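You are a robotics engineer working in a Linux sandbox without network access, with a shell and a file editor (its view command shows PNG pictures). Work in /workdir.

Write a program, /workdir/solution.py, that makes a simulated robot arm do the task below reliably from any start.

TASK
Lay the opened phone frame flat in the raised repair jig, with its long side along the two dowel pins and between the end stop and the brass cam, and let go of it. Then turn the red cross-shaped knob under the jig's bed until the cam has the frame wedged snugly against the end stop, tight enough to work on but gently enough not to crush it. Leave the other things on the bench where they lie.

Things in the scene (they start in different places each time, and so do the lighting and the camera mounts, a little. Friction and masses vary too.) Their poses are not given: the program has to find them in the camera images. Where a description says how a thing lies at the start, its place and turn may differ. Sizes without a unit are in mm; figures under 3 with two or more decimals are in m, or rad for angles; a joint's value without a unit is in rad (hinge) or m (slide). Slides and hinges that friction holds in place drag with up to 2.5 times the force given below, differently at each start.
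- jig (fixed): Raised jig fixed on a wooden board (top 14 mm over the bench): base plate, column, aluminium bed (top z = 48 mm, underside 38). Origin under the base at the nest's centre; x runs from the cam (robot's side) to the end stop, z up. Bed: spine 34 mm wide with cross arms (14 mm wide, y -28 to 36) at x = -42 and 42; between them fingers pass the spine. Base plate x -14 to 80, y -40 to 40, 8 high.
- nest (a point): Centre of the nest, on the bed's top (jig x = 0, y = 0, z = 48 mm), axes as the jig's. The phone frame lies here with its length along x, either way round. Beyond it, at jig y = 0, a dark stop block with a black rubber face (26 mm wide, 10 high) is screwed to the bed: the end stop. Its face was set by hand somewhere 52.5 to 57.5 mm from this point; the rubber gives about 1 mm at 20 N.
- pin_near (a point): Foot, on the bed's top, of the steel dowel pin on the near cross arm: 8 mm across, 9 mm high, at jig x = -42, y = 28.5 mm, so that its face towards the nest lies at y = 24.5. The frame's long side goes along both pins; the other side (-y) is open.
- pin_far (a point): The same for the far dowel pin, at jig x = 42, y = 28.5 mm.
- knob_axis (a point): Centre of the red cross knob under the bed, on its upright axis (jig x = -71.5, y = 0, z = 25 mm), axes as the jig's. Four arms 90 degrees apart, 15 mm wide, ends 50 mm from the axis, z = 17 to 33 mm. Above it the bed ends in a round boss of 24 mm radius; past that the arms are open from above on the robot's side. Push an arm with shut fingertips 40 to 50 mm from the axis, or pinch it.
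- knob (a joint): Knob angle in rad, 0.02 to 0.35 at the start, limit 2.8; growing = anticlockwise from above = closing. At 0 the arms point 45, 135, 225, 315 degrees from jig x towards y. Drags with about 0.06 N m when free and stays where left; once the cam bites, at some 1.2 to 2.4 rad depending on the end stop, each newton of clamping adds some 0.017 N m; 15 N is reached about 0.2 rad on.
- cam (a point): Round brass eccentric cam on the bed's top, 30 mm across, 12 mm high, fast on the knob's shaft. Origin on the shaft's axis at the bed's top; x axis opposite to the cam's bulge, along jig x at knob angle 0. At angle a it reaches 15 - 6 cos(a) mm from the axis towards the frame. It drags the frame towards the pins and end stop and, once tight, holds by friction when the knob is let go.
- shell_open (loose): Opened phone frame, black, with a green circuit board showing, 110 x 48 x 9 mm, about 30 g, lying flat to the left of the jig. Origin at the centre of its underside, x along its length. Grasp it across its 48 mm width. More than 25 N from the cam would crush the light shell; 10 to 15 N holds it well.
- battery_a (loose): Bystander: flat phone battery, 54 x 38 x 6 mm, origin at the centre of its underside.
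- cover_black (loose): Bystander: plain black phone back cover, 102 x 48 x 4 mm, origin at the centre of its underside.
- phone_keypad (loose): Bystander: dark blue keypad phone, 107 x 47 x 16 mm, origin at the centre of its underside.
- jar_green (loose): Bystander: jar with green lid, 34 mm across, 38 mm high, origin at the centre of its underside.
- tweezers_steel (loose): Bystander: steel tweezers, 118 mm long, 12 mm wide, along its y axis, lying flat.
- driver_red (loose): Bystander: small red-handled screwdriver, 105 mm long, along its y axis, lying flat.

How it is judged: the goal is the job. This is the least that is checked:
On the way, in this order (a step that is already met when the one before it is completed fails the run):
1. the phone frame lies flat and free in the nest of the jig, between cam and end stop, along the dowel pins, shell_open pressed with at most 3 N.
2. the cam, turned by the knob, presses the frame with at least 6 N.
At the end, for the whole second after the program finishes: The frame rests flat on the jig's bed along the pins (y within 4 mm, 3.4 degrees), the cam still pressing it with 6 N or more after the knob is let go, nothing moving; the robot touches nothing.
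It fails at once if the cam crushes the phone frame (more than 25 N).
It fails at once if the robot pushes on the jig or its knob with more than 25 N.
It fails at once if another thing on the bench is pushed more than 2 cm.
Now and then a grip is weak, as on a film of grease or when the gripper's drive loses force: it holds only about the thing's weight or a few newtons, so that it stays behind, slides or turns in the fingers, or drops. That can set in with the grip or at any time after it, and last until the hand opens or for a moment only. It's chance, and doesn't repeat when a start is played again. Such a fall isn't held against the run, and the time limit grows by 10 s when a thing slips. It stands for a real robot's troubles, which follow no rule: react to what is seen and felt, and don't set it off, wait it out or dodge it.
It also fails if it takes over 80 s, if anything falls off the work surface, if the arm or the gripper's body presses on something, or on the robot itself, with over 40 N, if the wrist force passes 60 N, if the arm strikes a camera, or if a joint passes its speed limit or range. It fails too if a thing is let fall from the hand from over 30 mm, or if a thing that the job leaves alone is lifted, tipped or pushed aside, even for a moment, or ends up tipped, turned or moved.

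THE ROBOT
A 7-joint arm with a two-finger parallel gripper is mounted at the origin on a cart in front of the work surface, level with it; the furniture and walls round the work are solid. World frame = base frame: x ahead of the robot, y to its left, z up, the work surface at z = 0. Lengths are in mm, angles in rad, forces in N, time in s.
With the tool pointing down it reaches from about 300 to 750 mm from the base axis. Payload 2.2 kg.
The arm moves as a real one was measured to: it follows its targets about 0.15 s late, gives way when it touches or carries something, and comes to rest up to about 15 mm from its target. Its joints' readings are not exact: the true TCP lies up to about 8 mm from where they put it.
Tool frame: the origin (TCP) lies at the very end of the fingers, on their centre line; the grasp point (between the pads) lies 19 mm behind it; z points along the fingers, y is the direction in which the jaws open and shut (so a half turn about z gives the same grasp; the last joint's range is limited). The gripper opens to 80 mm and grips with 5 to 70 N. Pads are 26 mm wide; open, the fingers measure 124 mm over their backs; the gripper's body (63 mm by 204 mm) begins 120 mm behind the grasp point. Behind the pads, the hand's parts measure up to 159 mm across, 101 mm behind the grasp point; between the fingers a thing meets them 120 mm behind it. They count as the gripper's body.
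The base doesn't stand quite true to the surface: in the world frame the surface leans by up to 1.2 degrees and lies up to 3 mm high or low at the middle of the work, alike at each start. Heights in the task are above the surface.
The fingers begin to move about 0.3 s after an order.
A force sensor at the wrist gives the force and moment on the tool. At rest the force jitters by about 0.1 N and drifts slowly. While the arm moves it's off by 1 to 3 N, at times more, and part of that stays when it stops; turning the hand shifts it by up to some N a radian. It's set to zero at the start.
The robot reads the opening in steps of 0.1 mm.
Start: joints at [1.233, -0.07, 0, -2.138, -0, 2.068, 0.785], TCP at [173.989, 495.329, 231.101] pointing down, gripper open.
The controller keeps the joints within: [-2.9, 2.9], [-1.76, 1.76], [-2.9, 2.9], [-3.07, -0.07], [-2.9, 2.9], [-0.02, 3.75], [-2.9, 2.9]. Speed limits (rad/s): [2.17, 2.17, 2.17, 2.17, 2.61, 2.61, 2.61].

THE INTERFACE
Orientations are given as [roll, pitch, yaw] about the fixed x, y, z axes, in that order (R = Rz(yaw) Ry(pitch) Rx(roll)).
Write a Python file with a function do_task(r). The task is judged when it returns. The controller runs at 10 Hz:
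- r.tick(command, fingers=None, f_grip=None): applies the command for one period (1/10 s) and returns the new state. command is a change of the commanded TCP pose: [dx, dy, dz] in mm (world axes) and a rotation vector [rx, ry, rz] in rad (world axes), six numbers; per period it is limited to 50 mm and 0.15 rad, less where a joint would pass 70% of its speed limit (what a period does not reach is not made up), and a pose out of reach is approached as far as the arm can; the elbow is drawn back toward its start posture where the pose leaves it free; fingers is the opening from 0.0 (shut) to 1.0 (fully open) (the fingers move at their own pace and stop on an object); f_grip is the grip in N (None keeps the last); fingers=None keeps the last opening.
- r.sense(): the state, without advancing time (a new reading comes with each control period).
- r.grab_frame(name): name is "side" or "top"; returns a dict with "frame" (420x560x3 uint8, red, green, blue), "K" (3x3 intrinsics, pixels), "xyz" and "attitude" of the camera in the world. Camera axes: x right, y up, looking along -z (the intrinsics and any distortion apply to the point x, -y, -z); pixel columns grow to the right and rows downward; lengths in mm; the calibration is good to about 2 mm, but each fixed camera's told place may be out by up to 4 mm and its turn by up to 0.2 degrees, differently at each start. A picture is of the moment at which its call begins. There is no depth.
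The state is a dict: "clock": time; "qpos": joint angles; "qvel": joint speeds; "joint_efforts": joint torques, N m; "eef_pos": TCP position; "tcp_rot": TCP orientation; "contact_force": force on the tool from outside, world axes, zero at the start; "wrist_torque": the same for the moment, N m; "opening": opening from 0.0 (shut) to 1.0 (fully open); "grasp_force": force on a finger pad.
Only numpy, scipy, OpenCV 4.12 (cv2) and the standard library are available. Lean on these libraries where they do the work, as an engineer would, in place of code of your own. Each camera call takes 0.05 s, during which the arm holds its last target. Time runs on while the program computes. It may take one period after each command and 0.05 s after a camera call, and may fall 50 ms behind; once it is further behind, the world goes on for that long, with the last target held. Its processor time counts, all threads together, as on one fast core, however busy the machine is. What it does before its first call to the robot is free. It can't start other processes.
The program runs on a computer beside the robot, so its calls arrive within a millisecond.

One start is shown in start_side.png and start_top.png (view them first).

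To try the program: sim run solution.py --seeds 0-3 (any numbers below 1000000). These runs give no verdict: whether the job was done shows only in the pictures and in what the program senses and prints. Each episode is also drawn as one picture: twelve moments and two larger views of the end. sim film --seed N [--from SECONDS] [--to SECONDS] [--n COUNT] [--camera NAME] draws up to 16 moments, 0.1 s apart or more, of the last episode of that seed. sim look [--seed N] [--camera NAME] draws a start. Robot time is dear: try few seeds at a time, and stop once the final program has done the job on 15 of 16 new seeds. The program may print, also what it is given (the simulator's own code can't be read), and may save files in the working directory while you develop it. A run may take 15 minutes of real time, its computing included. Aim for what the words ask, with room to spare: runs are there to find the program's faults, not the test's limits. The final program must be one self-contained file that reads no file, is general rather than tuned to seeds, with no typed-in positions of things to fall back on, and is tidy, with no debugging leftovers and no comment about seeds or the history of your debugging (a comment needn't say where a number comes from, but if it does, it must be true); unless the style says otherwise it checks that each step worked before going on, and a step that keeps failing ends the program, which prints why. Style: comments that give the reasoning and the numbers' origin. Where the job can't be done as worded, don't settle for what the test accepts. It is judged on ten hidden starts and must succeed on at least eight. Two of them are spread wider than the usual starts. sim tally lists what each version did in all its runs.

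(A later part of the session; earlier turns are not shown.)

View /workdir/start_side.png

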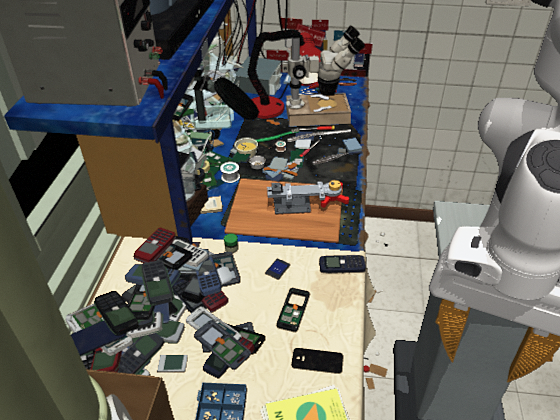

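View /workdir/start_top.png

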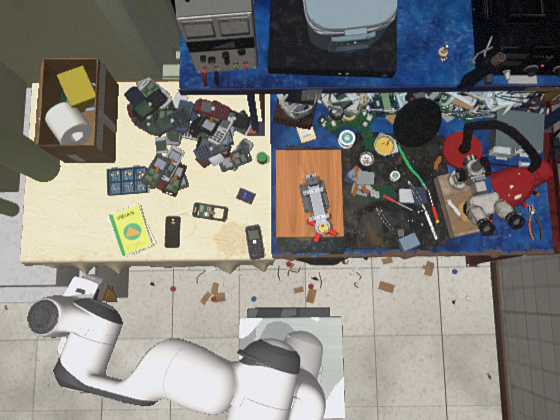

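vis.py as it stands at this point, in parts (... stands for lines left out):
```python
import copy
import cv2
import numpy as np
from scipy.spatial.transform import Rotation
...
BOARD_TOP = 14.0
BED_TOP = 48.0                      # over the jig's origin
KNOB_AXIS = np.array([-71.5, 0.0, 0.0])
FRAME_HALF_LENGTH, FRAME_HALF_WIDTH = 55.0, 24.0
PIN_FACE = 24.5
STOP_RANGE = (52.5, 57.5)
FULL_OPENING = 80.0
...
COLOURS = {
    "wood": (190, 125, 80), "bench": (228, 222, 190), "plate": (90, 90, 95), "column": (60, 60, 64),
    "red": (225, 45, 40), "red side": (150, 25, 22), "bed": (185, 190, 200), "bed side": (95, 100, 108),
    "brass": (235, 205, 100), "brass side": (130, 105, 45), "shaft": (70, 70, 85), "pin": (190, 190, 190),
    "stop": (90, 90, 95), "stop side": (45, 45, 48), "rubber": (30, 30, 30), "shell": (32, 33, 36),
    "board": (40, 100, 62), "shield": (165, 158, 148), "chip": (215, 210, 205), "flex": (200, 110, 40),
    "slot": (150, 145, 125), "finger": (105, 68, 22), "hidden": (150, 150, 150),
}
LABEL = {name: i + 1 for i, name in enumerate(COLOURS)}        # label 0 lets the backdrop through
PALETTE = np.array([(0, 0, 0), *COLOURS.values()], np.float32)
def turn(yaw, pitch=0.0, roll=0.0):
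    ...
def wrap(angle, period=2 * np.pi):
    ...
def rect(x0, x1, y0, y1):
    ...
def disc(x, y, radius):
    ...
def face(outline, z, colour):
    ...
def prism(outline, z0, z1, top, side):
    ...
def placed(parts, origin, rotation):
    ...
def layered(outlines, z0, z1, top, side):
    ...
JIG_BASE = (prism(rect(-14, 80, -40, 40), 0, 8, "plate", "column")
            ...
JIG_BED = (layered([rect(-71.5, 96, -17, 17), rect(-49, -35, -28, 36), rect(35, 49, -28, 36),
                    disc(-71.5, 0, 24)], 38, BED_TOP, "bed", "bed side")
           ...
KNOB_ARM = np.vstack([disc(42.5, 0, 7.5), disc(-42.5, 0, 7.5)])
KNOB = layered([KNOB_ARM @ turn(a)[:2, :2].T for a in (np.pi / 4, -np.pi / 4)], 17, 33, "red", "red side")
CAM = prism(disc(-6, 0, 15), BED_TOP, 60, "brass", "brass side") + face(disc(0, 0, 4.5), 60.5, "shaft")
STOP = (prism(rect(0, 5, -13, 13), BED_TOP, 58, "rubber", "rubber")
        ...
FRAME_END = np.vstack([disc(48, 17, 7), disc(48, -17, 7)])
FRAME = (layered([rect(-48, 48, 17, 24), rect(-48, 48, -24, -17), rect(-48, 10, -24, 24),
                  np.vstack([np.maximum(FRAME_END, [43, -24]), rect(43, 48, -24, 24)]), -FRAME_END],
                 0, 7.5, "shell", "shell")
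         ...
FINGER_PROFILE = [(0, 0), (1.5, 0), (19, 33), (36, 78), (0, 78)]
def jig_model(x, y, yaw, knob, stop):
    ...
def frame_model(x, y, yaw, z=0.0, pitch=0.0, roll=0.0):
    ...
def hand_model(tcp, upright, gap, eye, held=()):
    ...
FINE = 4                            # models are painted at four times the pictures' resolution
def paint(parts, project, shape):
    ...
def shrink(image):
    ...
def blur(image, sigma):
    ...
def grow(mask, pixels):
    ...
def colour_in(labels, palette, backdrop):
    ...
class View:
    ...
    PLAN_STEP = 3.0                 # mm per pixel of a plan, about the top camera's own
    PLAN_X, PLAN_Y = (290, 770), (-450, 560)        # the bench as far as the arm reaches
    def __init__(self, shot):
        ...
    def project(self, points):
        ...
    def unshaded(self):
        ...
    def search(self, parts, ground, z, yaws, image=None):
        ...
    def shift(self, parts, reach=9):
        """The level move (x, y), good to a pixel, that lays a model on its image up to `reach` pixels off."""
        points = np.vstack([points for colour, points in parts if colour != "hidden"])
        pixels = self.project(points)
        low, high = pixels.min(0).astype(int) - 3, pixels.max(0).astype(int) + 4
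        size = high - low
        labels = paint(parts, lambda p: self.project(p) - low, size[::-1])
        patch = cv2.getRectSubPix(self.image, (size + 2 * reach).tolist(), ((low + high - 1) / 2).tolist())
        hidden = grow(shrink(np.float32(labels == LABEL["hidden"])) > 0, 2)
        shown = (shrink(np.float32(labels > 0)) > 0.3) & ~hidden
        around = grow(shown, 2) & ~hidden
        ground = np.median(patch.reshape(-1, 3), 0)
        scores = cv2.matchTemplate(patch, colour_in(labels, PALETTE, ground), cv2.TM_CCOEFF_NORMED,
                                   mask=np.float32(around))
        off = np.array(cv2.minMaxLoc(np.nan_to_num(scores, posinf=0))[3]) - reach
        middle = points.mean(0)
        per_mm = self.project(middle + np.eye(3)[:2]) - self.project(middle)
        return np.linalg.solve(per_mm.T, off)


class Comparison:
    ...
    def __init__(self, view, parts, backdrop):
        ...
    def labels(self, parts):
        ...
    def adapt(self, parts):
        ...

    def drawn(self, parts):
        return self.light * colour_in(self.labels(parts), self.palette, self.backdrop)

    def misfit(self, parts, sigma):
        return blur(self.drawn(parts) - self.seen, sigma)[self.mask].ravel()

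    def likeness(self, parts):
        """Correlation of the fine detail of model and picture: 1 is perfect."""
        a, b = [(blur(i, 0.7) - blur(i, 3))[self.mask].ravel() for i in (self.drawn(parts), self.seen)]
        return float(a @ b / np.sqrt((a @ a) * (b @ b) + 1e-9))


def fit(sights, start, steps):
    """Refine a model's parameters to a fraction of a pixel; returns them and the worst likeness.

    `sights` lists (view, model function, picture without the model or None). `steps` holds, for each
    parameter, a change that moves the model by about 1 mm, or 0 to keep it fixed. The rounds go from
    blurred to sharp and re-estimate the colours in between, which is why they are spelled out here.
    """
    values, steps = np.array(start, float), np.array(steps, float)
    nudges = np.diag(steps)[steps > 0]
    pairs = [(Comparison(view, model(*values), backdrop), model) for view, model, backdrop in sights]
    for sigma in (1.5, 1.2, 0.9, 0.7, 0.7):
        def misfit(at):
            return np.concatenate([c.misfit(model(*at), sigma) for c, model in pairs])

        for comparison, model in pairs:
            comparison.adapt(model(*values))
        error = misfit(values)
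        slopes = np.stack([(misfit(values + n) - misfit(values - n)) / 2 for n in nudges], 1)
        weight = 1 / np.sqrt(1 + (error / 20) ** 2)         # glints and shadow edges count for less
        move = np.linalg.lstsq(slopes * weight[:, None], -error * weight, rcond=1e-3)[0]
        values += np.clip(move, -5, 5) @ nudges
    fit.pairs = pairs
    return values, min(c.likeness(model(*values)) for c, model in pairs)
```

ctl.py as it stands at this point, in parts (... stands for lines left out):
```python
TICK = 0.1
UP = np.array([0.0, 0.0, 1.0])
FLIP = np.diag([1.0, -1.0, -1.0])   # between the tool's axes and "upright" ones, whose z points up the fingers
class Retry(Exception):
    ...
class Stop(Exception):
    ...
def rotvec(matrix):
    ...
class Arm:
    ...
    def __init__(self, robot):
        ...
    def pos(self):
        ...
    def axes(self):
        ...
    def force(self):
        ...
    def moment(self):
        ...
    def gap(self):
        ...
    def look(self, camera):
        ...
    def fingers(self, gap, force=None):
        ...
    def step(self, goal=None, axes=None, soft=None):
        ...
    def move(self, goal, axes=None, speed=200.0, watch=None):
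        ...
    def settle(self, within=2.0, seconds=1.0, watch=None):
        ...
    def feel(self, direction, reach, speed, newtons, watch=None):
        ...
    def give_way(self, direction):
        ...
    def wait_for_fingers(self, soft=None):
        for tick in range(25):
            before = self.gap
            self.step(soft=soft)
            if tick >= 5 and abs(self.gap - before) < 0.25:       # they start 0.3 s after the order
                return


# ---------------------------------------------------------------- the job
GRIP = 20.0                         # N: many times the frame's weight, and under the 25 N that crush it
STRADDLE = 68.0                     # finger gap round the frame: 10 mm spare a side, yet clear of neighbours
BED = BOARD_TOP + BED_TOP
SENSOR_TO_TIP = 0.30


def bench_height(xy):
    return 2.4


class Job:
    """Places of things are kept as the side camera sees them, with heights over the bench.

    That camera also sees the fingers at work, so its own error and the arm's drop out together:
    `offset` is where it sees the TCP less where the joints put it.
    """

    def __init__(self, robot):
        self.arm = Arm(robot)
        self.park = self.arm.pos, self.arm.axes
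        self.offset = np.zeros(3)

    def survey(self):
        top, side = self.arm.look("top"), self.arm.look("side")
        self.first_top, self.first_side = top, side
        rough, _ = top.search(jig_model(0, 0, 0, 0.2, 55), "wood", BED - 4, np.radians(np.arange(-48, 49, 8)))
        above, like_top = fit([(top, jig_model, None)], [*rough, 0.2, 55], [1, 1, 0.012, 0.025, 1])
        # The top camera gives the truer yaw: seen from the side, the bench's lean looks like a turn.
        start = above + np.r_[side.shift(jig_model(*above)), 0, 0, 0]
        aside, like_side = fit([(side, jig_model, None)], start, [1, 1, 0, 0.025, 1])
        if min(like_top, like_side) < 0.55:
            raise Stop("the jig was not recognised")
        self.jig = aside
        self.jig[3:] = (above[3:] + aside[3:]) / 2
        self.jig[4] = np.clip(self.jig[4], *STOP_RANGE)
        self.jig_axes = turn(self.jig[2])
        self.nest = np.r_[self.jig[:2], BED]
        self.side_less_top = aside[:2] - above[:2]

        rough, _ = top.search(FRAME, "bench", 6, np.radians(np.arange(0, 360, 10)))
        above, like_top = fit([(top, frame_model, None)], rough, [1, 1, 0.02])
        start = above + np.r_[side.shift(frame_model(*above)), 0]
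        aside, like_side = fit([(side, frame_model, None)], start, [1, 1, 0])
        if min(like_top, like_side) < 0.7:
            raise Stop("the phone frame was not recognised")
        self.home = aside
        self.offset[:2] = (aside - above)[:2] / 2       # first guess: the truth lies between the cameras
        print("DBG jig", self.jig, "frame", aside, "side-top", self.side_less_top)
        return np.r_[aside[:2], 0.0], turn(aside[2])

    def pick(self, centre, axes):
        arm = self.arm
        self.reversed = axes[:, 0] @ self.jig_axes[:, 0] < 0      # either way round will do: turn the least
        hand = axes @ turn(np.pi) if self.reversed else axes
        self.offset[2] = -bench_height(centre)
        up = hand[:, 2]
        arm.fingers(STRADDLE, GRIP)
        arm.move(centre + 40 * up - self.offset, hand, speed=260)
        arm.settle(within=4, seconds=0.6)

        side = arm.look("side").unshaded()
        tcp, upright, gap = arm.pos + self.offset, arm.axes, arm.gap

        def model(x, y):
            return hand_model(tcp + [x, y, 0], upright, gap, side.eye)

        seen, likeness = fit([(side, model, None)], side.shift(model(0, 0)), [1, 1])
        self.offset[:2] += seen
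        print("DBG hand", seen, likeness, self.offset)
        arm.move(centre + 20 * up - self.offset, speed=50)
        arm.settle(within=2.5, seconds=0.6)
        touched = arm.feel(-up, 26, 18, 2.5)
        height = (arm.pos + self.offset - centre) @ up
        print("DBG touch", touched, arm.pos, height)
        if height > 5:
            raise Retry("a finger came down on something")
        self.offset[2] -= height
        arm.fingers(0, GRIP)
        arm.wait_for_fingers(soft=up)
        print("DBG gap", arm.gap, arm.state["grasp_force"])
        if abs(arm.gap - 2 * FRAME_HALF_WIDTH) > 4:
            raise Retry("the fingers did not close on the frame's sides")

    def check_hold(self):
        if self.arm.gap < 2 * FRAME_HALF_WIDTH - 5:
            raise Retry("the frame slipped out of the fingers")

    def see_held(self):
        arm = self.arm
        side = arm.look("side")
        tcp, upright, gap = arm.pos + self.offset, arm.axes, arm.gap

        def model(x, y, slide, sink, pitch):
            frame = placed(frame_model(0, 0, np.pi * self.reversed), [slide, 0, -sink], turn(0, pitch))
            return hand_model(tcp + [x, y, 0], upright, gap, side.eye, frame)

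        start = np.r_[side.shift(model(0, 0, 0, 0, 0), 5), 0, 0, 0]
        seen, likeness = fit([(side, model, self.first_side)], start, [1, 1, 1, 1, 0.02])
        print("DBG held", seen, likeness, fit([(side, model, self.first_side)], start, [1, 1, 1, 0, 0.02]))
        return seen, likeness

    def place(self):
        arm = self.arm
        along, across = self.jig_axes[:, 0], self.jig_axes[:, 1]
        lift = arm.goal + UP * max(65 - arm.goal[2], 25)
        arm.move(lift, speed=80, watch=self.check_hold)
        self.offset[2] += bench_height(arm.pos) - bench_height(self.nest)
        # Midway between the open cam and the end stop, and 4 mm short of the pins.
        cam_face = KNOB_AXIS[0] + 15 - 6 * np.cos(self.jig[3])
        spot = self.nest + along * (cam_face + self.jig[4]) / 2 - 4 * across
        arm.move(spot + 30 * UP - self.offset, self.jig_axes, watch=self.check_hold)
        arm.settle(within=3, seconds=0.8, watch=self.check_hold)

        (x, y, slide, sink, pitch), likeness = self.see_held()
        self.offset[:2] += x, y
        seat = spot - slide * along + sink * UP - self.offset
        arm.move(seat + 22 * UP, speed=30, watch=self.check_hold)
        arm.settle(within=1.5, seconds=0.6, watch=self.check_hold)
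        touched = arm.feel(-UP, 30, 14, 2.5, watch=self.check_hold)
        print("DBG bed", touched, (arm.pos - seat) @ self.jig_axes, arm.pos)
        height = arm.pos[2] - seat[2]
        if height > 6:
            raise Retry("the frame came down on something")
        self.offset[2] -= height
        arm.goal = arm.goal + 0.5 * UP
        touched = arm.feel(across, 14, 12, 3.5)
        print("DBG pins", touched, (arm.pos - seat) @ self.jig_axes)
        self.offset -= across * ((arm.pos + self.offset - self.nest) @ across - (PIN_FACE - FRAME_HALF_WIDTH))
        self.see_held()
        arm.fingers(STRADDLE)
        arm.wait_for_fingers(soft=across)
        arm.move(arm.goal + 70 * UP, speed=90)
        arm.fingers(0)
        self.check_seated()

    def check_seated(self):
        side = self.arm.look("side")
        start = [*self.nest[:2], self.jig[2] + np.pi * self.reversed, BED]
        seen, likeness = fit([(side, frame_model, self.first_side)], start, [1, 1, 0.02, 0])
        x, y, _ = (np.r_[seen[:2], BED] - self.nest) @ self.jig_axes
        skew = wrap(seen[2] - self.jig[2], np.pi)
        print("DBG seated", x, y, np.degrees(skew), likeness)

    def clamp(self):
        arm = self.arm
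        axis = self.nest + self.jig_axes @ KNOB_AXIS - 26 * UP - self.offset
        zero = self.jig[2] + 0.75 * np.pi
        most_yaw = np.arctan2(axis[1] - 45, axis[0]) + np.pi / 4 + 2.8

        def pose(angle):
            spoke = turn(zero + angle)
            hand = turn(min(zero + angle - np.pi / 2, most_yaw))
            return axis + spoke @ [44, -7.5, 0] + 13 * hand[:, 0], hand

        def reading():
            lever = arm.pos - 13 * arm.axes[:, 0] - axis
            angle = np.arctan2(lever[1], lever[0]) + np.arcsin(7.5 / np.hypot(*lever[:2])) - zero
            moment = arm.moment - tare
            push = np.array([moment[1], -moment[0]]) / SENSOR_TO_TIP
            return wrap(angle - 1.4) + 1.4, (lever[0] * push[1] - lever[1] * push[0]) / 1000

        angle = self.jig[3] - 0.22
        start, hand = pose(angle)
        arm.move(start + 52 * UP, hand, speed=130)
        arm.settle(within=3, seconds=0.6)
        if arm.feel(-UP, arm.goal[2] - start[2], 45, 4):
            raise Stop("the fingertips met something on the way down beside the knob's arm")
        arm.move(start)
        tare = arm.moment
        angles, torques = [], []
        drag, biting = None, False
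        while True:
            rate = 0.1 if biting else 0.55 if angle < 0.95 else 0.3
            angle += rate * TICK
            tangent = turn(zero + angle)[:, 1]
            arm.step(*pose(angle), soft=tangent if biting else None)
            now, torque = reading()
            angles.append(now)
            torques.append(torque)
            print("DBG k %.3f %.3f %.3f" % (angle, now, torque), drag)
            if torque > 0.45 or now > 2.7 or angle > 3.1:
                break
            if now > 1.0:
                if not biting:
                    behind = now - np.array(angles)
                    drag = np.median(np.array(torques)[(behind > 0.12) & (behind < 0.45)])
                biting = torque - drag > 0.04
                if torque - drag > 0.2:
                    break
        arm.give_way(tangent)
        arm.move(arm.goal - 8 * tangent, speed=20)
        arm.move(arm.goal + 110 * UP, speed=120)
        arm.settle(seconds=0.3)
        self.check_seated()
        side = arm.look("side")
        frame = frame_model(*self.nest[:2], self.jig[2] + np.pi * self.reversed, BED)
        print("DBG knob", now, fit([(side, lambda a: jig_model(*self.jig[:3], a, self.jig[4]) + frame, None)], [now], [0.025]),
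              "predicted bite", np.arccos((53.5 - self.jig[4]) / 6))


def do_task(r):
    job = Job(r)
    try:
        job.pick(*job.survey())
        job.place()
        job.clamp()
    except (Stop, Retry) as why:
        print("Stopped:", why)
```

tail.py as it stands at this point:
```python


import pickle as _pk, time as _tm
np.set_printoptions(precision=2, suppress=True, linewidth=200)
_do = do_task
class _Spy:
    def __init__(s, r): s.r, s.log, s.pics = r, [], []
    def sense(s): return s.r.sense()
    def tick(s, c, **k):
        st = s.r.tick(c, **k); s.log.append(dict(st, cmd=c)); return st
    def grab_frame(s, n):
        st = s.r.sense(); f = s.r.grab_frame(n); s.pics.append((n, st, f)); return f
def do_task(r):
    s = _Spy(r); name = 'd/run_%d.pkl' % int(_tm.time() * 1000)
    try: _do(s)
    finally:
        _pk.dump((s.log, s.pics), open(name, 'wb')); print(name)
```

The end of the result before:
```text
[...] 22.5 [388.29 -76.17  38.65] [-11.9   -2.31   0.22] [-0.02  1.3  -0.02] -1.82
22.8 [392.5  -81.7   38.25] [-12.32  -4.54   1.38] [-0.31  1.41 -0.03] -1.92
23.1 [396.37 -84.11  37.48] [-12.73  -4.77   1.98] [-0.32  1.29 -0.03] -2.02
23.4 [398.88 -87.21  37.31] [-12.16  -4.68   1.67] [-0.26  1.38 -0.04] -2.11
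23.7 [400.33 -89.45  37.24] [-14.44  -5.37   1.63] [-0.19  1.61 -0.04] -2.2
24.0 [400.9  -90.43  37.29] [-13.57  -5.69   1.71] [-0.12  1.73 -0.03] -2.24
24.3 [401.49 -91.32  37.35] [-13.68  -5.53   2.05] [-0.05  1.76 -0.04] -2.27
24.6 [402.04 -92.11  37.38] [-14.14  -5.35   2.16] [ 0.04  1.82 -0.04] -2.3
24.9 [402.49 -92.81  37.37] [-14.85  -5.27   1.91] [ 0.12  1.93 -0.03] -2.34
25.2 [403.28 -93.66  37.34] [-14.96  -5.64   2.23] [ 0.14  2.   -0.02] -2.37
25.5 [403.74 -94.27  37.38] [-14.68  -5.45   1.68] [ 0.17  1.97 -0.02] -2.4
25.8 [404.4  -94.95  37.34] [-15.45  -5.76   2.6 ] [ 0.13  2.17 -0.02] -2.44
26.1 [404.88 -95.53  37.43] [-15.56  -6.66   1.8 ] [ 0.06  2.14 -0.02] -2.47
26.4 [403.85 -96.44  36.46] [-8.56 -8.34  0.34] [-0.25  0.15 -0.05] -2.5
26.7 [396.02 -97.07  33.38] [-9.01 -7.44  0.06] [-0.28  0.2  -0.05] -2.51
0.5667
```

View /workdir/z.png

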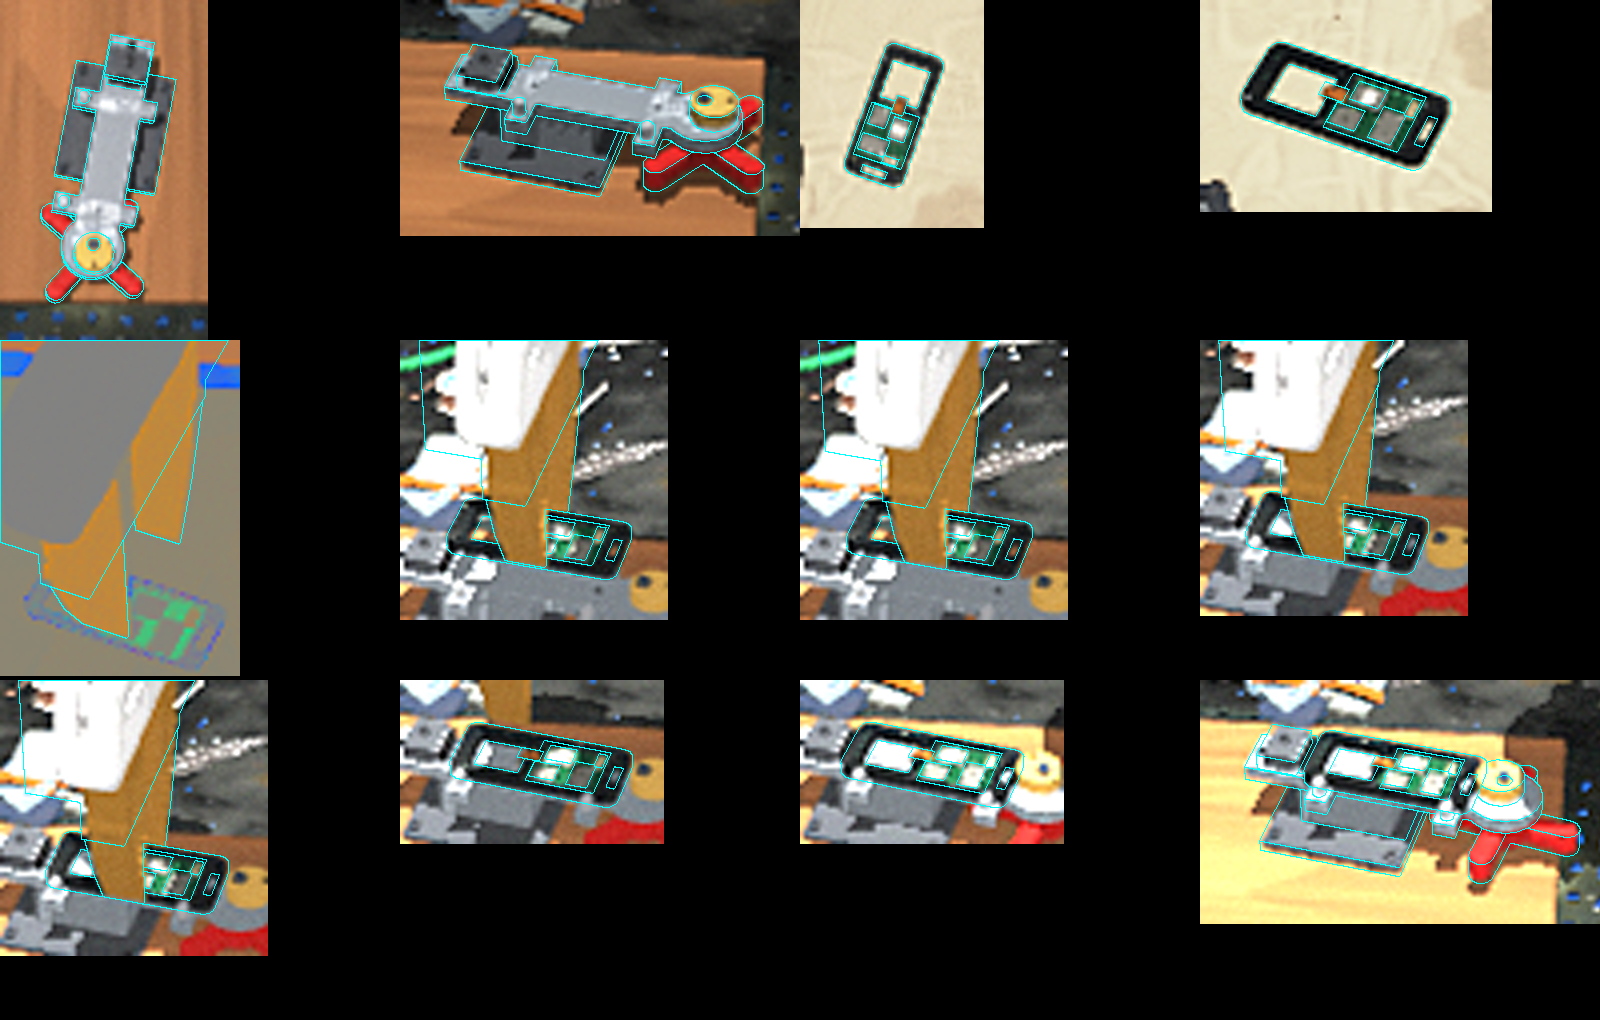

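```bash
cd /workdir; python3 - <<'E'
s=open('vis.py').read()
s=s.replace('''"""The level move (x, y), good to a pixel, that lays a model on its image up to `reach` pixels off."""''','''"""The level move (x, y) that lays a model on its image, up to `reach` pixels off, and its score."""''')
s=s.replace('''        off = np.array(cv2.minMaxLoc(np.nan_to_num(scores, posinf=0))[3]) - reach
''','''        _, score, _, at = cv2.minMaxLoc(np.nan_to_num(scores, posinf=0))
''').replace("np.linalg.solve(per_mm.T, off)","np.linalg.solve(per_mm.T, np.array(at) - reach), score")
s=s.replace("(1.5, 1.2, 0.9, 0.7, 0.7)","(1.8, 1.5, 1.2, 0.9, 0.7, 0.7, 0.7)")
s=s.replace('''    def likeness(self, parts):
        """Correlation of the fine detail of model and picture: 1 is perfect."""
''','''    def likeness(self, parts):
        """Correlation of the fine detail of model and picture: 1 is perfect."""
        self.adapt(parts)
''')
open('vis.py','w').write(s)
s=open('ctl.py').read()
s=s[:s.index("# ---------------------------------------------------------------- the job")]
s+='''# ---------------------------------------------------------------- the job
GRIP = 20.0             # N: many times the frame's weight, and under the 25 N that crush it
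GRIPPED_GAP = 45.0      # what the gripper reads on the 48 mm frame at that force, the fingers being soft
STRADDLE = 68.0         # finger gap round the frame: 10 mm spare a side, yet clear of its neighbours
BED = BOARD_TOP + BED_TOP
PAD_HALF_WIDTH = 13.0
PUSH_POINT = np.array([44.0, -7.5, 0.0])    # on the trailing face of a knob arm, in that arm's axes
SENSOR_TO_TIP = 0.29    # m: the ratio of wrist moment to force, measured while pushing the knob
CLAMP_TORQUE = 12.5 * 0.017     # N m over the free drag: the middle of the 10 to 15 N that hold well
ATTEMPTS = 4


def bench_height(xy):
    """The joints' reading of z with the fingertips on the bench, which leans alike at each start.

    A plane through touches of the bench and the bed; each run corrects it by its own touches.
    """
    return 3.7 + 0.016 * (xy[0] - 500) + 0.003 * (xy[1] - 230)


class Job:
    """Places of things are kept as the side camera sees them, with heights over the bench.

    That camera also sees the fingers at work, so its own error and the arm's drop out together:
    `offset` is where it sees the TCP less where the joints put it.
    """

    def __init__(self, robot):
        self.arm = Arm(robot)
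        self.park = self.arm.pos, self.arm.axes         # from here the arm hides nothing that matters
        self.offset = np.zeros(3)
        self.reversed = False                           # whether the frame's x runs against the hand's
        self.top, self.side = self.arm.look("top"), self.arm.look("side")

    # ------------------------------------------------------------ finding things
    def find_jig(self):
        rough, _ = self.top.search(jig_model(0, 0, 0, 0.2, 55), "wood", BED - 4, np.radians(range(-48, 49, 6)))
        above, like_top = fit([(self.top, jig_model, None)], [*rough, 0.2, 55], [1, 1, 0.012, 0.025, 1])
        # The yaw is kept from the top camera: seen from the side, the bench's lean looks like a turn.
        start = above + np.r_[self.side.shift(jig_model(*above))[0], 0, 0, 0]
        aside, like_side = fit([(self.side, jig_model, None)], start, [1, 1, 0, 0.025, 1])
        if min(like_top, like_side) < 0.55:
            raise Stop("the jig was not recognised")
        self.nest, self.jig_yaw, self.jig_axes = np.r_[aside[:2], BED], aside[2], turn(aside[2])
        self.knob = (above[3] + aside[3]) / 2
        self.stop = np.clip((above[4] + aside[4]) / 2, *STOP_RANGE)
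        self.cam_face = KNOB_AXIS[0] + 15 - 6 * np.cos(self.knob)
        self.side_less_top = np.r_[aside[:2] - above[:2], 0]
        print("DBG jig", aside, above, like_top, like_side)

    def find_frame(self):
        """The frame as it lies at the start, flat on the bench: its underside's centre and its axes."""
        rough, _ = self.top.search(FRAME, "bench", 6, np.radians(range(0, 360, 6)))
        above, like_top = fit([(self.top, frame_model, None)], rough, [1, 1, 0.02])
        start = above + np.r_[self.side.shift(frame_model(*above))[0], 0]
        aside, like_side = fit([(self.side, frame_model, None)], start, [1, 1, 0])
        if min(like_top, like_side) < 0.7:
            raise Stop("the phone frame was not recognised")
        self.home = np.r_[aside[:2], 0], turn(aside[2])
        disagreement = np.r_[aside[:2] - above[:2], 0]
        self.offset = disagreement / 2                  # first guess: the truth lies between the cameras
        self.side_less_top = (self.side_less_top + disagreement) / 2
        self.offset[2] = -bench_height(aside)
        print("DBG frame", aside, disagreement, like_top, like_side)
        return self.home

    def find_fallen_frame(self):
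        """The frame wherever it now lies, perhaps on the jig or askew on an edge, from both cameras."""
        top, side = self.arm.look("top"), self.arm.look("side")
        # Search only what has changed and where the frame first lay: the scrap pile has look-alikes.
        changed = np.abs(blur(top.image - self.top.image, 0.8)).max(2) > 28
        changed = cv2.morphologyEx(np.uint8(changed), cv2.MORPH_CLOSE, np.ones((5, 5), np.uint8)) > 0
        top.eye = top.eye + self.side_less_top
        first_place = shrink(np.float32(paint(placed(FRAME, *self.home), top.project, changed.shape) > 0))
        searched = np.where((changed | grow(first_place > 0, 1))[..., None], top.image,
                            np.float32(COLOURS["bench"]))
        (x, y, yaw), _ = top.search(FRAME, "bench", 6, np.radians(range(0, 360, 6)), searched)

        # It lies somewhere on the top camera's ray; the side camera tells at which height.
        ray = np.array([x, y, 6]) - top.eye
        guesses = [[*(top.eye + ray * (z + 6 - top.eye[2]) / ray[2])[:2], yaw, z, 0, 0]
                   for z in range(0, 76, 5)]
        start = max(guesses, key=lambda pose: side.shift(frame_model(*pose), 2)[1])
        sights = [(top, frame_model, None), (side, frame_model, None)]
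        for _ in range(2):
            start, likeness = fit(sights, start, [1, 1, 0.02, 1, 0.02, 0.04])
        x, y, yaw, z, pitch, roll = start
        print("DBG fallen", start, likeness)
        if likeness < 0.5 or max(abs(pitch), abs(roll)) > 0.6:
            raise Stop("the frame is not to be seen lying face up where it can be grasped")
        # Tilts of a few degrees are within the cameras' error, and so are small steps from a known level.
        pitch, roll = pitch * (abs(pitch) > 0.05), roll * (abs(roll) > 0.1)
        for level in (0.0, BOARD_TOP, BED):
            if abs(z - level) < 3.5 and not (pitch or roll):
                z = level
        return np.array([x, y, z]), turn(yaw, pitch, roll)

    def see_fingers(self):
        """Correct `offset` from the open fingers; their brown stands out once shadows are removed."""
        arm = self.arm
        side = arm.look("side").unshaded()

        def model(x, y):
            return hand_model(arm.pos + self.offset + [x, y, 0], arm.axes, arm.gap, side.eye)

        start, score = side.shift(model(0, 0))
        seen, likeness = fit([(side, model, None)], start, [1, 1])
        print("DBG hand", seen, score, likeness, self.offset + np.r_[seen, 0])
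        if score < 0.5:
            raise Retry("the fingers were not recognised")
        self.offset[:2] += seen

    def see_held_frame(self):
        """Correct `offset` and return how the frame sits in the fingers: its centre and its pitch.

        The flat pads leave it free only to slide along itself, to sink and to pitch.
        """
        arm = self.arm
        side = arm.look("side")

        def model(x, y, slide, sink, pitch):
            frame = placed(frame_model(0, 0, np.pi * self.reversed), [slide, 0, -sink], turn(0, pitch))
            return hand_model(arm.pos + self.offset + [x, y, 0], arm.axes, arm.gap + 3, side.eye, frame)

        def attempt(start):
            seen, _ = fit([(side, model, self.side)], start, [1, 1, 1, 1, 0.02])
            frame_only = [("hidden" if colour == "finger" else colour, points) for colour, points in model(*seen)]
            return Comparison(side, frame_only, self.side).likeness(frame_only), seen

        likeness, seen = attempt([0, 0, *self.hold])
        if likeness < 0.6 or abs(seen[4] - self.hold[2]) > 0.06:    # it may have turned or slid a long way
            starts = [[0, 0, slide, 0, pitch] for slide, pitch in
                      [(-10, 0), (10, 0), (0, -0.2), (0, 0.2), (0, -0.45), (0, 0.45)]]
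            likeness, seen = max([(likeness, seen), *map(attempt, starts)], key=lambda result: result[0])
        print("DBG held", seen, likeness)
        if likeness < 0.4 or abs(seen[4]) > 0.55 or abs(seen[2]) > 18:
            raise Retry("the frame does not sit in the fingers as it should")
        self.offset[:2] += seen[:2]
        self.hold = seen[2:]
        return np.array([seen[2], 0, -seen[3]]), seen[4]

    def see_seated_frame(self):
        """Whether the frame lies flat along the pins, between cam and end stop.

        One that rides on a pin, the stop or the cam looks shifted by 5 mm and skewed by 5 degrees.
        """
        side = self.arm.look("side")
        start = [*(self.nest - 2 * self.jig_axes[:, 0])[:2], self.jig_yaw + np.pi * self.reversed, BED]
        seen, likeness = fit([(side, frame_model, self.side)], start, [1, 1, 0.02, 0])
        x, y, _ = (np.r_[seen[:2], BED] - self.nest) @ self.jig_axes
        skew = np.degrees(wrap(seen[2] - self.jig_yaw, np.pi))
        print("DBG seated %.1f %.1f %.1f %.2f" % (x, y, skew, likeness), "range %.1f %.1f" % (self.cam_face + 55, self.stop - 55))
        return (likeness > 0.5 and abs(y) < 3 and abs(skew) < 3
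                and self.cam_face - 2 < x - FRAME_HALF_LENGTH and x + FRAME_HALF_LENGTH < self.stop + 2.5)

    # ------------------------------------------------------------ handling the frame
    def follow_bench(self, start, end):
        self.offset[2] += bench_height(start) - bench_height(end)

    def check_hold(self):
        if self.arm.gap < GRIPPED_GAP - 5:
            raise Retry("the frame slipped out of the fingers")

    def pick(self, centre, axes):
        arm = self.arm
        self.reversed = axes[:, 0] @ self.jig_axes[:, 0] < 0        # either way round will do: turn the least
        hand = axes @ turn(np.pi) if self.reversed else axes
        up = hand[:, 2]
        self.offset[2] = -bench_height(centre)
        arm.fingers(STRADDLE, GRIP)
        if centre[1] < self.nest[1] + 150:                          # near the jig, come in from above it
            arm.move(np.r_[centre[:2], BED + 60] - self.offset, hand, speed=300)
            arm.feel(-UP, BED + 20 - centre[2], 60, 8)
        else:
            arm.move(centre + 40 * up - self.offset, hand, speed=260)
            arm.settle(within=4, seconds=0.6)
            self.see_fingers()
        arm.move(centre + 20 * up - self.offset, speed=50)
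        arm.settle(within=2.5, seconds=0.6)
        # Down to what the frame lies on, for the most pad on its 9 mm sides. Where it overhangs, as on
        # the bed, there is nothing to touch and the tips stop just under it.
        touched = arm.feel(-up, 24, 18, 2.5)
        height = (arm.pos + self.offset - centre) @ up
        print("DBG touch", touched, arm.pos, height)
        if height > 3.5:
            raise Retry("a finger came down on something")
        if touched:
            self.offset[2] -= height
        self.hold = np.array([0, 0 if touched else height, 0])      # slide, sink, pitch
        arm.fingers(0, GRIP)
        arm.wait_for_fingers(soft=up)
        print("DBG gap", arm.gap, arm.state["grasp_force"])
        if abs(arm.gap - GRIPPED_GAP) > 5:
            raise Retry("the fingers did not close on the frame's sides")

    def carry(self, spot):
        """Up past the jar (38 mm) and the jig's lower parts, then over to 22 mm above the cam."""
        arm = self.arm
        self.follow_bench(arm.pos, spot)
        near_jig = np.linalg.norm((arm.pos - spot)[:2]) < 200
        arm.move(np.r_[arm.goal[:2], BED + 36 if near_jig else 70], speed=90, watch=self.check_hold)
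        arm.move(spot + 34 * UP - self.offset, self.jig_axes, watch=self.check_hold)
        arm.settle(within=3, seconds=0.6, watch=self.check_hold)

    def lay(self, spot):
        """Lower the frame onto the bed by sight, and know by the height of the touch that it got there."""
        arm = self.arm

        def aim(height):
            centre, pitch = self.see_held_frame()
            hand = self.jig_axes @ turn(0, -pitch * (abs(pitch) > 0.04))    # less is within the fit's error
            seat = spot - hand @ centre - self.offset
            arm.move(seat + height * UP, hand, speed=35, watch=self.check_hold)
            arm.settle(within=1.2, seconds=0.6, watch=self.check_hold)
            return seat

        aim(19)
        for _ in range(3):
            seat = aim(16)                                          # the cam, 12 mm, is the tallest thing
            touched = arm.feel(-UP, 22, 14, 2.5, watch=self.check_hold)
            height = arm.pos[2] - seat[2]
            print("DBG bed", touched, (arm.pos - seat) @ self.jig_axes, arm.pos)
            if height < 5:                                          # the lowest obstacle is a 9 mm pin
                self.offset[2] -= touched * (arm.pos[2] + self.offset[2] - BED - self.hold[1]) * (height > -4)
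                return
            arm.move(seat + 19 * UP, speed=30, watch=self.check_hold)
            arm.settle(watch=self.check_hold)
        raise Retry("the frame keeps coming down on the cam, the stop or a pin")

    def nudge(self):
        """Let go, and slide the frame to the pins with one finger: loose, it squares itself on both."""
        arm, across, gap = self.arm, self.jig_axes[:, 1], 58.0
        arm.fingers(gap)
        arm.wait_for_fingers(soft=UP)
        touched = arm.feel(across, 19, 14, 3.0)
        expected = PIN_FACE - 2 * FRAME_HALF_WIDTH + gap / 2
        error = (arm.pos + self.offset - self.nest) @ across - expected
        print("DBG pins", touched, error)
        if touched and abs(error) < 5:
            self.offset -= error * across
        arm.move(arm.goal - 5 * across, speed=15)
        arm.settle(seconds=0.4)
        arm.move(arm.goal + 70 * UP, self.jig_axes, speed=90)       # high enough to hide none of the frame
        arm.settle(within=4, seconds=0.3)

    def load(self, centre, axes):
        # Midway between the open cam and the end stop, and 4 mm short of the pins.
        spot = self.nest + self.jig_axes @ [(self.cam_face + self.stop) / 2, -3.5, 0]
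        self.pick(centre, axes)
        self.carry(spot)
        self.lay(spot)
        self.nudge()
        if not self.see_seated_frame():
            raise Retry("the frame does not lie properly in the nest")

    def withdraw(self):
        """Get the hand free and out of the cameras' way. A frame still held goes back where it lay."""
        arm = self.arm
        arm.give_way(UP)
        for _ in range(3):
            arm.step()
        if abs(arm.gap - GRIPPED_GAP) < 5:
            centre, axes = self.home
            arm.move(np.r_[arm.goal[:2], BED + 75], speed=100)      # clear even if it hangs by its middle
            arm.move(np.r_[centre[:2], BED + 75] - self.offset, axes @ turn(np.pi * (axes[0, 0] < 0)))
            arm.feel(-UP, BED + 75 - 20, 60, 4) or arm.feel(-UP, 24, 18, 3)
        if arm.gap > 10:
            arm.fingers(max(arm.gap, STRADDLE))
            arm.wait_for_fingers(soft=UP)
        arm.move(np.r_[arm.goal[:2], max(arm.goal[2] + 30, BED + 50)], speed=120)
        arm.move(*self.park, speed=320)
        arm.settle(within=8, seconds=0.3)

    # ------------------------------------------------------------ the knob
    def clamp(self):
        """Push the knob arm that starts at 135 degrees round the open side, all the way in one sweep.

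        The hand turns with the knob and pushes with the flat side of the shut fingers. Turning shifts
        the force reading by some 6 N a radian, as much as the whole signal, but the moment reading
        hardly at all, so the push is taken from the moment.
        """
        arm = self.arm
        axis = self.nest + self.jig_axes @ KNOB_AXIS - 26 * UP - self.offset    # tips 11 mm down the arm
        zero = self.jig_yaw + 0.75 * np.pi
        # Pointing down, joint 7 = pi/4 + bearing of the TCP - yaw; keep it 0.1 rad inside its range.
        most_yaw = np.pi / 4 + np.arctan2(axis[1] - 45, axis[0]) + 2.8

        def pose(angle):
            hand = turn(min(zero + angle - np.pi / 2, most_yaw))
            return axis + turn(zero + angle) @ PUSH_POINT + PAD_HALF_WIDTH * hand[:, 0], hand

        def reading():
            """The knob's angle, going by the fingertips, and the torque on it."""
            x, y, _ = arm.pos - PAD_HALF_WIDTH * arm.axes[:, 0] - axis
            angle = np.arctan2(y, x) - np.arcsin(PUSH_POINT[1] / np.hypot(x, y)) - zero
            moment = arm.moment - tare
            return wrap(angle - 1.4) + 1.4, -(x * moment[0] + y * moment[1]) / 1000 / SENSOR_TO_TIP

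        aim = self.knob - 0.22                                      # 10 mm behind the arm
        start, hand = pose(aim)
        arm.fingers(0)
        arm.move(start + 52 * UP, hand, speed=130)
        arm.settle(within=3, seconds=0.8)
        if arm.feel(-UP, arm.goal[2] - start[2], 40, 4):
            raise Stop("the fingertips met something on the way down beside the knob's arm")
        arm.move(start)
        tare = arm.moment

        readings, drag, extra, fault = [], None, 0.0, None
        while extra < CLAMP_TORQUE and not fault:
            # Quick while the cam cannot bite yet, and a crawl once it has: the arm answers late.
            biting = extra > 0.04
            aim += TICK * (0.1 if biting else 0.5 if aim < 0.95 else 0.3)
            tangent = turn(zero + aim)[:, 1]
            arm.step(*pose(aim), soft=tangent if biting else None)
            readings.append(reading())
            angles, torques = np.array(readings).T
            if angles[-1] > 1.0:
                if not biting:                  # the drag is what the knob took just before any bite
                    behind = angles[-1] - angles
                    drag = np.median(torques[(behind > 0.12) & (behind < 0.45)])
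                extra = torques[-2:].mean() - drag
            # The free knob drags with 0.15 N m at most, and the cam bites between 1.2 and 2.4 rad.
            if torques[-1] > (0.28 if drag is None else 0.48):
                fault = "the knob jams"
            elif angles[-1] > 2.8 or aim > 3.2:
                fault = "the cam did not bite"
        pushed = angles[-1]
        print("DBG bite at %.2f end %.2f drag %.3f predicted %.2f" % (angles[np.flatnonzero(torques < drag + 0.02)[-1]], pushed, drag, np.arccos((53.5 - self.stop) / 6)), "first contact %.2f vs %.2f" % (angles[np.argmax(torques > 0.03)], self.knob))
        arm.give_way(tangent)
        arm.move(arm.goal - 8 * tangent, speed=20)
        arm.move(arm.goal + 120 * UP, speed=120)
        arm.settle(within=4, seconds=0.5)
        if fault:
            raise Stop(fault)
        self.check_clamped(pushed)
        print(f"Clamped with about {extra / 0.017:.0f} N, the knob at {pushed:.2f} rad.")

    def check_clamped(self, pushed):
        if not self.see_seated_frame():
            raise Stop("the cam has pushed the frame out of its seat")
        frame = frame_model(*self.nest[:2], self.jig_yaw + np.pi * self.reversed, BED)

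        def model(knob):
            return jig_model(*self.nest[:2], self.jig_yaw, knob, self.stop) + frame

        (knob,), _ = fit([(self.arm.look("side"), model, None)], [pushed], [0.025])
        print("DBG knob seen %.2f" % knob)
        if abs(knob - pushed) > 0.25:
            raise Stop("the knob did not stay where it was pushed")

    def run(self):
        self.find_jig()
        where = self.find_frame()
        for attempt in range(1, ATTEMPTS + 1):
            try:
                self.load(*where)
                break
            except Retry as why:
                print(f"Attempt {attempt}: {why}.")
                self.withdraw()
                if attempt == ATTEMPTS:
                    raise Stop("the frame could not be laid in the nest") from why
                where = self.find_fallen_frame()
        self.clamp()


def do_task(r):
    try:
        Job(r).run()
    except Stop as why:
        print(f"Stopped: {why}.")
'''
open('ctl.py','w').write(s)
t=open('tail.py').read()
t=t.replace("    try: _do(s)\n","""    try:
        job = Job(s)
        try: job.run()
        except Stop as e: print('STOP', e)
        print('T_END', s.sense()['clock'])
        job.arm.move(np.array([250,330,260.]), turn(1.5), speed=400); job.arm.step(); job.arm.step()
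        top = job.arm.look('top')
        j,_ = fit([(job.top, jig_model, None)], [*(job.nest-job.side_less_top)[:2], job.jig_yaw, job.knob, job.stop], [1,1,.012,.025,1])
        f,q = fit([(top, frame_model, job.top)], [*j[:2], j[2]+np.pi*job.reversed, BED], [1,1,.02,0])
        k,_ = fit([(top, lambda a: jig_model(*j[:3],a,j[4])+frame_model(*f), None)], [np.arccos((53.5-job.stop)/6)+.2], [.025])
        print('TOP xy', (f[:2]-j[:2])@turn(j[2])[:2,:2], 'skew %.2f like %.2f knob %.2f'%(np.degrees(wrap(f[2]-j[2],np.pi)), q, k[0]))
""")
open('tail.py','w').write(t)
E
cat vis.py ctl.py tail.py > dev.py; sim run dev.py --seeds 1-4
```

```text
seed 1: ran (32.57 s, 0.92 s of it while the program computed)
  peaks (forces smoothed over 0.04 s; joint_speed as a share of its limit): {'wrist_N': 8.72, 'joint_speed': 0.7}
  printed:
    DBG jig [ 554.57 -120.15    0.18    0.14   54.1 ] [ 552.3  -111.29    0.18    0.14   54.99] 0.8967896103858948 0.8299403190612793
    DBG frame [513.36 145.73   4.33] [ 2.38 -8.96  0.  ] 0.9764791131019592 0.966589629650116
    DBG hand [-5.2   4.03] 0.8425816893577576 0.6714493632316589 [-4.01 -0.45 -3.66]
    DBG touch True [517.08 146.     2.63] -1.0272931161679484
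    DBG gap 45.227329192546584 19.955758573314597
    DBG held [ 2.15  0.95 -1.16  2.28  0.03] 0.8992722630500793
    DBG held [-0.45 -0.08 -1.11  1.94  0.02] 0.8876035213470459
    DBG bed True [-0.24  0.01 -1.73] [ 554.47 -124.55   64.56]
    DBG pins True -0.9245255180318548
    DBG seated -4.4 0.2 0.9 0.81 range -7.4 -0.5
    DBG bite at 1.68 end 1.85 drag 0.140 predicted 1.75 first contact 0.17 vs 0.14
    DBG seated -0.7 0.4 0.7 0.85 range -7.4 -0.5
    DBG knob seen 1.81
    Clamped with about 13 N, the knob at 1.85 rad.
    T_END 29.1833
    TOP xy [-0.5   1.16] skew 0.02 like 0.93 knob 1.80
    d/run_1799217076691.pkl
seed 2: ran (40.48 s, 0.42 s of it while the program computed)
  peaks (forces smoothed over 0.04 s; joint_speed as a share of its limit): {'wrist_N': 6.53, 'joint_speed': 0.7}
  printed:
    DBG jig [560.03 -34.58  -0.16   0.02  55.66] [559.26 -42.47  -0.16   0.07  56.36] 0.8872444033622742 0.7934178113937378
    DBG frame [521.92 241.81   0.  ] [0.39 3.97 0.  ] 0.9537609815597534 0.937580943107605
    DBG hand [-1.06  6.47] 0.8593538999557495 0.6651843786239624 [-0.87  8.46 -4.09]
    DBG touch True [520.83 232.41   3.9 ] -0.19007595450449385
    DBG gap 44.98285714285715 19.998237043619156
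    DBG held [ 5.42 -2.66 -5.34 10.03 -0.04] 0.7561190724372864
    DBG held [-0.07 -0.25 -5.14 10.63 -0.04] 0.7181330919265747
    DBG bed True [-3.74  0.75  3.05] [553.69 -42.61  79.03]
    DBG pins False 8.935580236785988
    DBG seated -2.4 2.7 -2.4 0.75 range -7.5 1.0
    DBG bite at 1.76 end 2.80 drag -0.017 predicted 2.00 first contact 1.78 vs 0.04
    STOP the cam did not bite
    T_END 36.6917
    TOP xy [-2.91  5.86] skew 1.25 like 0.92 knob 2.22
    d/run_1799217076741.pkl
seed 3: ran (31.62 s, 0.77 s of it while the program computed)
  peaks (forces smoothed over 0.04 s; joint_speed as a share of its limit): {'wrist_N': 9.5, 'joint_speed': 0.71}
  printed:
    DBG jig [586.38 -60.82   0.03   0.07  54.38] [585.85 -57.41   0.03   0.07  54.51] 0.9184094071388245 0.860810399055481
    DBG frame [550.79 155.86   1.68] [ 0.75 -1.9   0.  ] 0.9714229702949524 0.9521437883377075
    DBG hand [-3.59 -1.04] 0.901902973651886 0.5353811383247375 [-3.21 -1.99 -4.29]
    DBG touch True [554.13 157.74   3.44] -0.8477904805650079
    DBG gap 45.227329192546584 20.00459036207758
    DBG held [ 2.3  -2.55 -1.1   1.79  0.01] 0.9278497695922852
    DBG held [ 0.46  0.73 -1.5   1.61  0.04] 0.8968632817268372
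    DBG bed True [-0.19 -0.02 -1.05] [584.23 -60.62  65.77]
    DBG pins True -1.3210841102570923
    DBG seated -4.3 -0.3 -1.3 0.82 range -7.5 -0.6
    DBG bite at 1.50 end 1.64 drag 0.101 predicted 1.73 first contact 0.07 vs 0.07
    DBG seated -1.8 0.4 0.3 0.89 range -7.5 -0.6
    DBG knob seen 1.55
    Clamped with about 13 N, the knob at 1.64 rad.
    T_END 28.7667
    TOP xy [-1.39  0.58] skew -0.85 like 0.95 knob 1.59
    d/run_1799217076618.pkl
seed 4: ran (49.38 s, 2.23 s of it while the program computed)
  peaks (forces smoothed over 0.04 s; joint_speed as a share of its limit): {'wrist_N': 5.2, 'joint_speed': 0.61}
  printed:
    DBG jig [553.52 -98.64  -0.17   0.09  55.42] [ 546.4  -100.33   -0.17    0.07   56.53] 0.9287471771240234 0.881106436252594
    DBG frame [463.98 252.84   1.17] [ 4.86 -1.45  0.  ] 0.9709837436676025 0.9549084305763245
    DBG hand [-6.17  2.62] 0.9021573662757874 0.4157995879650116 [-3.74  1.89 -3.19]
    DBG touch True [467.57 250.57   3.74] 0.5448324755482039
    DBG gap 45.227329192546584 19.953069825692182
    DBG held [ 5.57 -8.03 -0.01 10.83 -0.  ] 0.8282803893089294
    DBG held [-0.09 -0.98  0.35 11.75 -0.03] 0.8440480828285217
    DBG bed True [-0.71  0.02 -2.12] [546.94 -94.24  75.61]
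    DBG pins False 8.255031494491504
    DBG seated -4.8 6.0 5.9 0.68 range -7.5 1.0
    Attempt 1: the frame does not lie properly in the nest.
    DBG fallen [549.57 -84.66   6.11  66.18  -0.04   0.26] 0.8595427870750427
    DBG touch True [549.95 -80.57  81.7 ] 12.233137810290287
    Attempt 2: a finger came down on something.
    DBG fallen [549.27 -84.54   6.11  67.18  -0.02   0.29] 0.8477451205253601
    DBG touch True [549.78 -80.87  82.6 ] 12.244908361495243
    Attempt 3: a finger came down on something.
    DBG fallen [549.27 -84.54   6.11  67.17  -0.02   0.29] 0.8478983044624329
    DBG touch True [549.75 -80.89  82.58] 12.24015256042411
    Attempt 4: a finger came down on something.
    STOP the frame could not be laid in the nest
    T_END 47.225
    TOP xy [-5.31  4.34] skew -6.79 like 0.58 knob 2.06
    d/run_1799217076529.pkl
seed 1 drawn, picture: /workdir/pics/film_20_1.png
seed 2 drawn, picture: /workdir/pics/film_20_2.png
seed 3 drawn, picture: /workdir/pics/film_20_3.png
seed 4 drawn, picture: /workdir/pics/film_20_4.png
4 run
```

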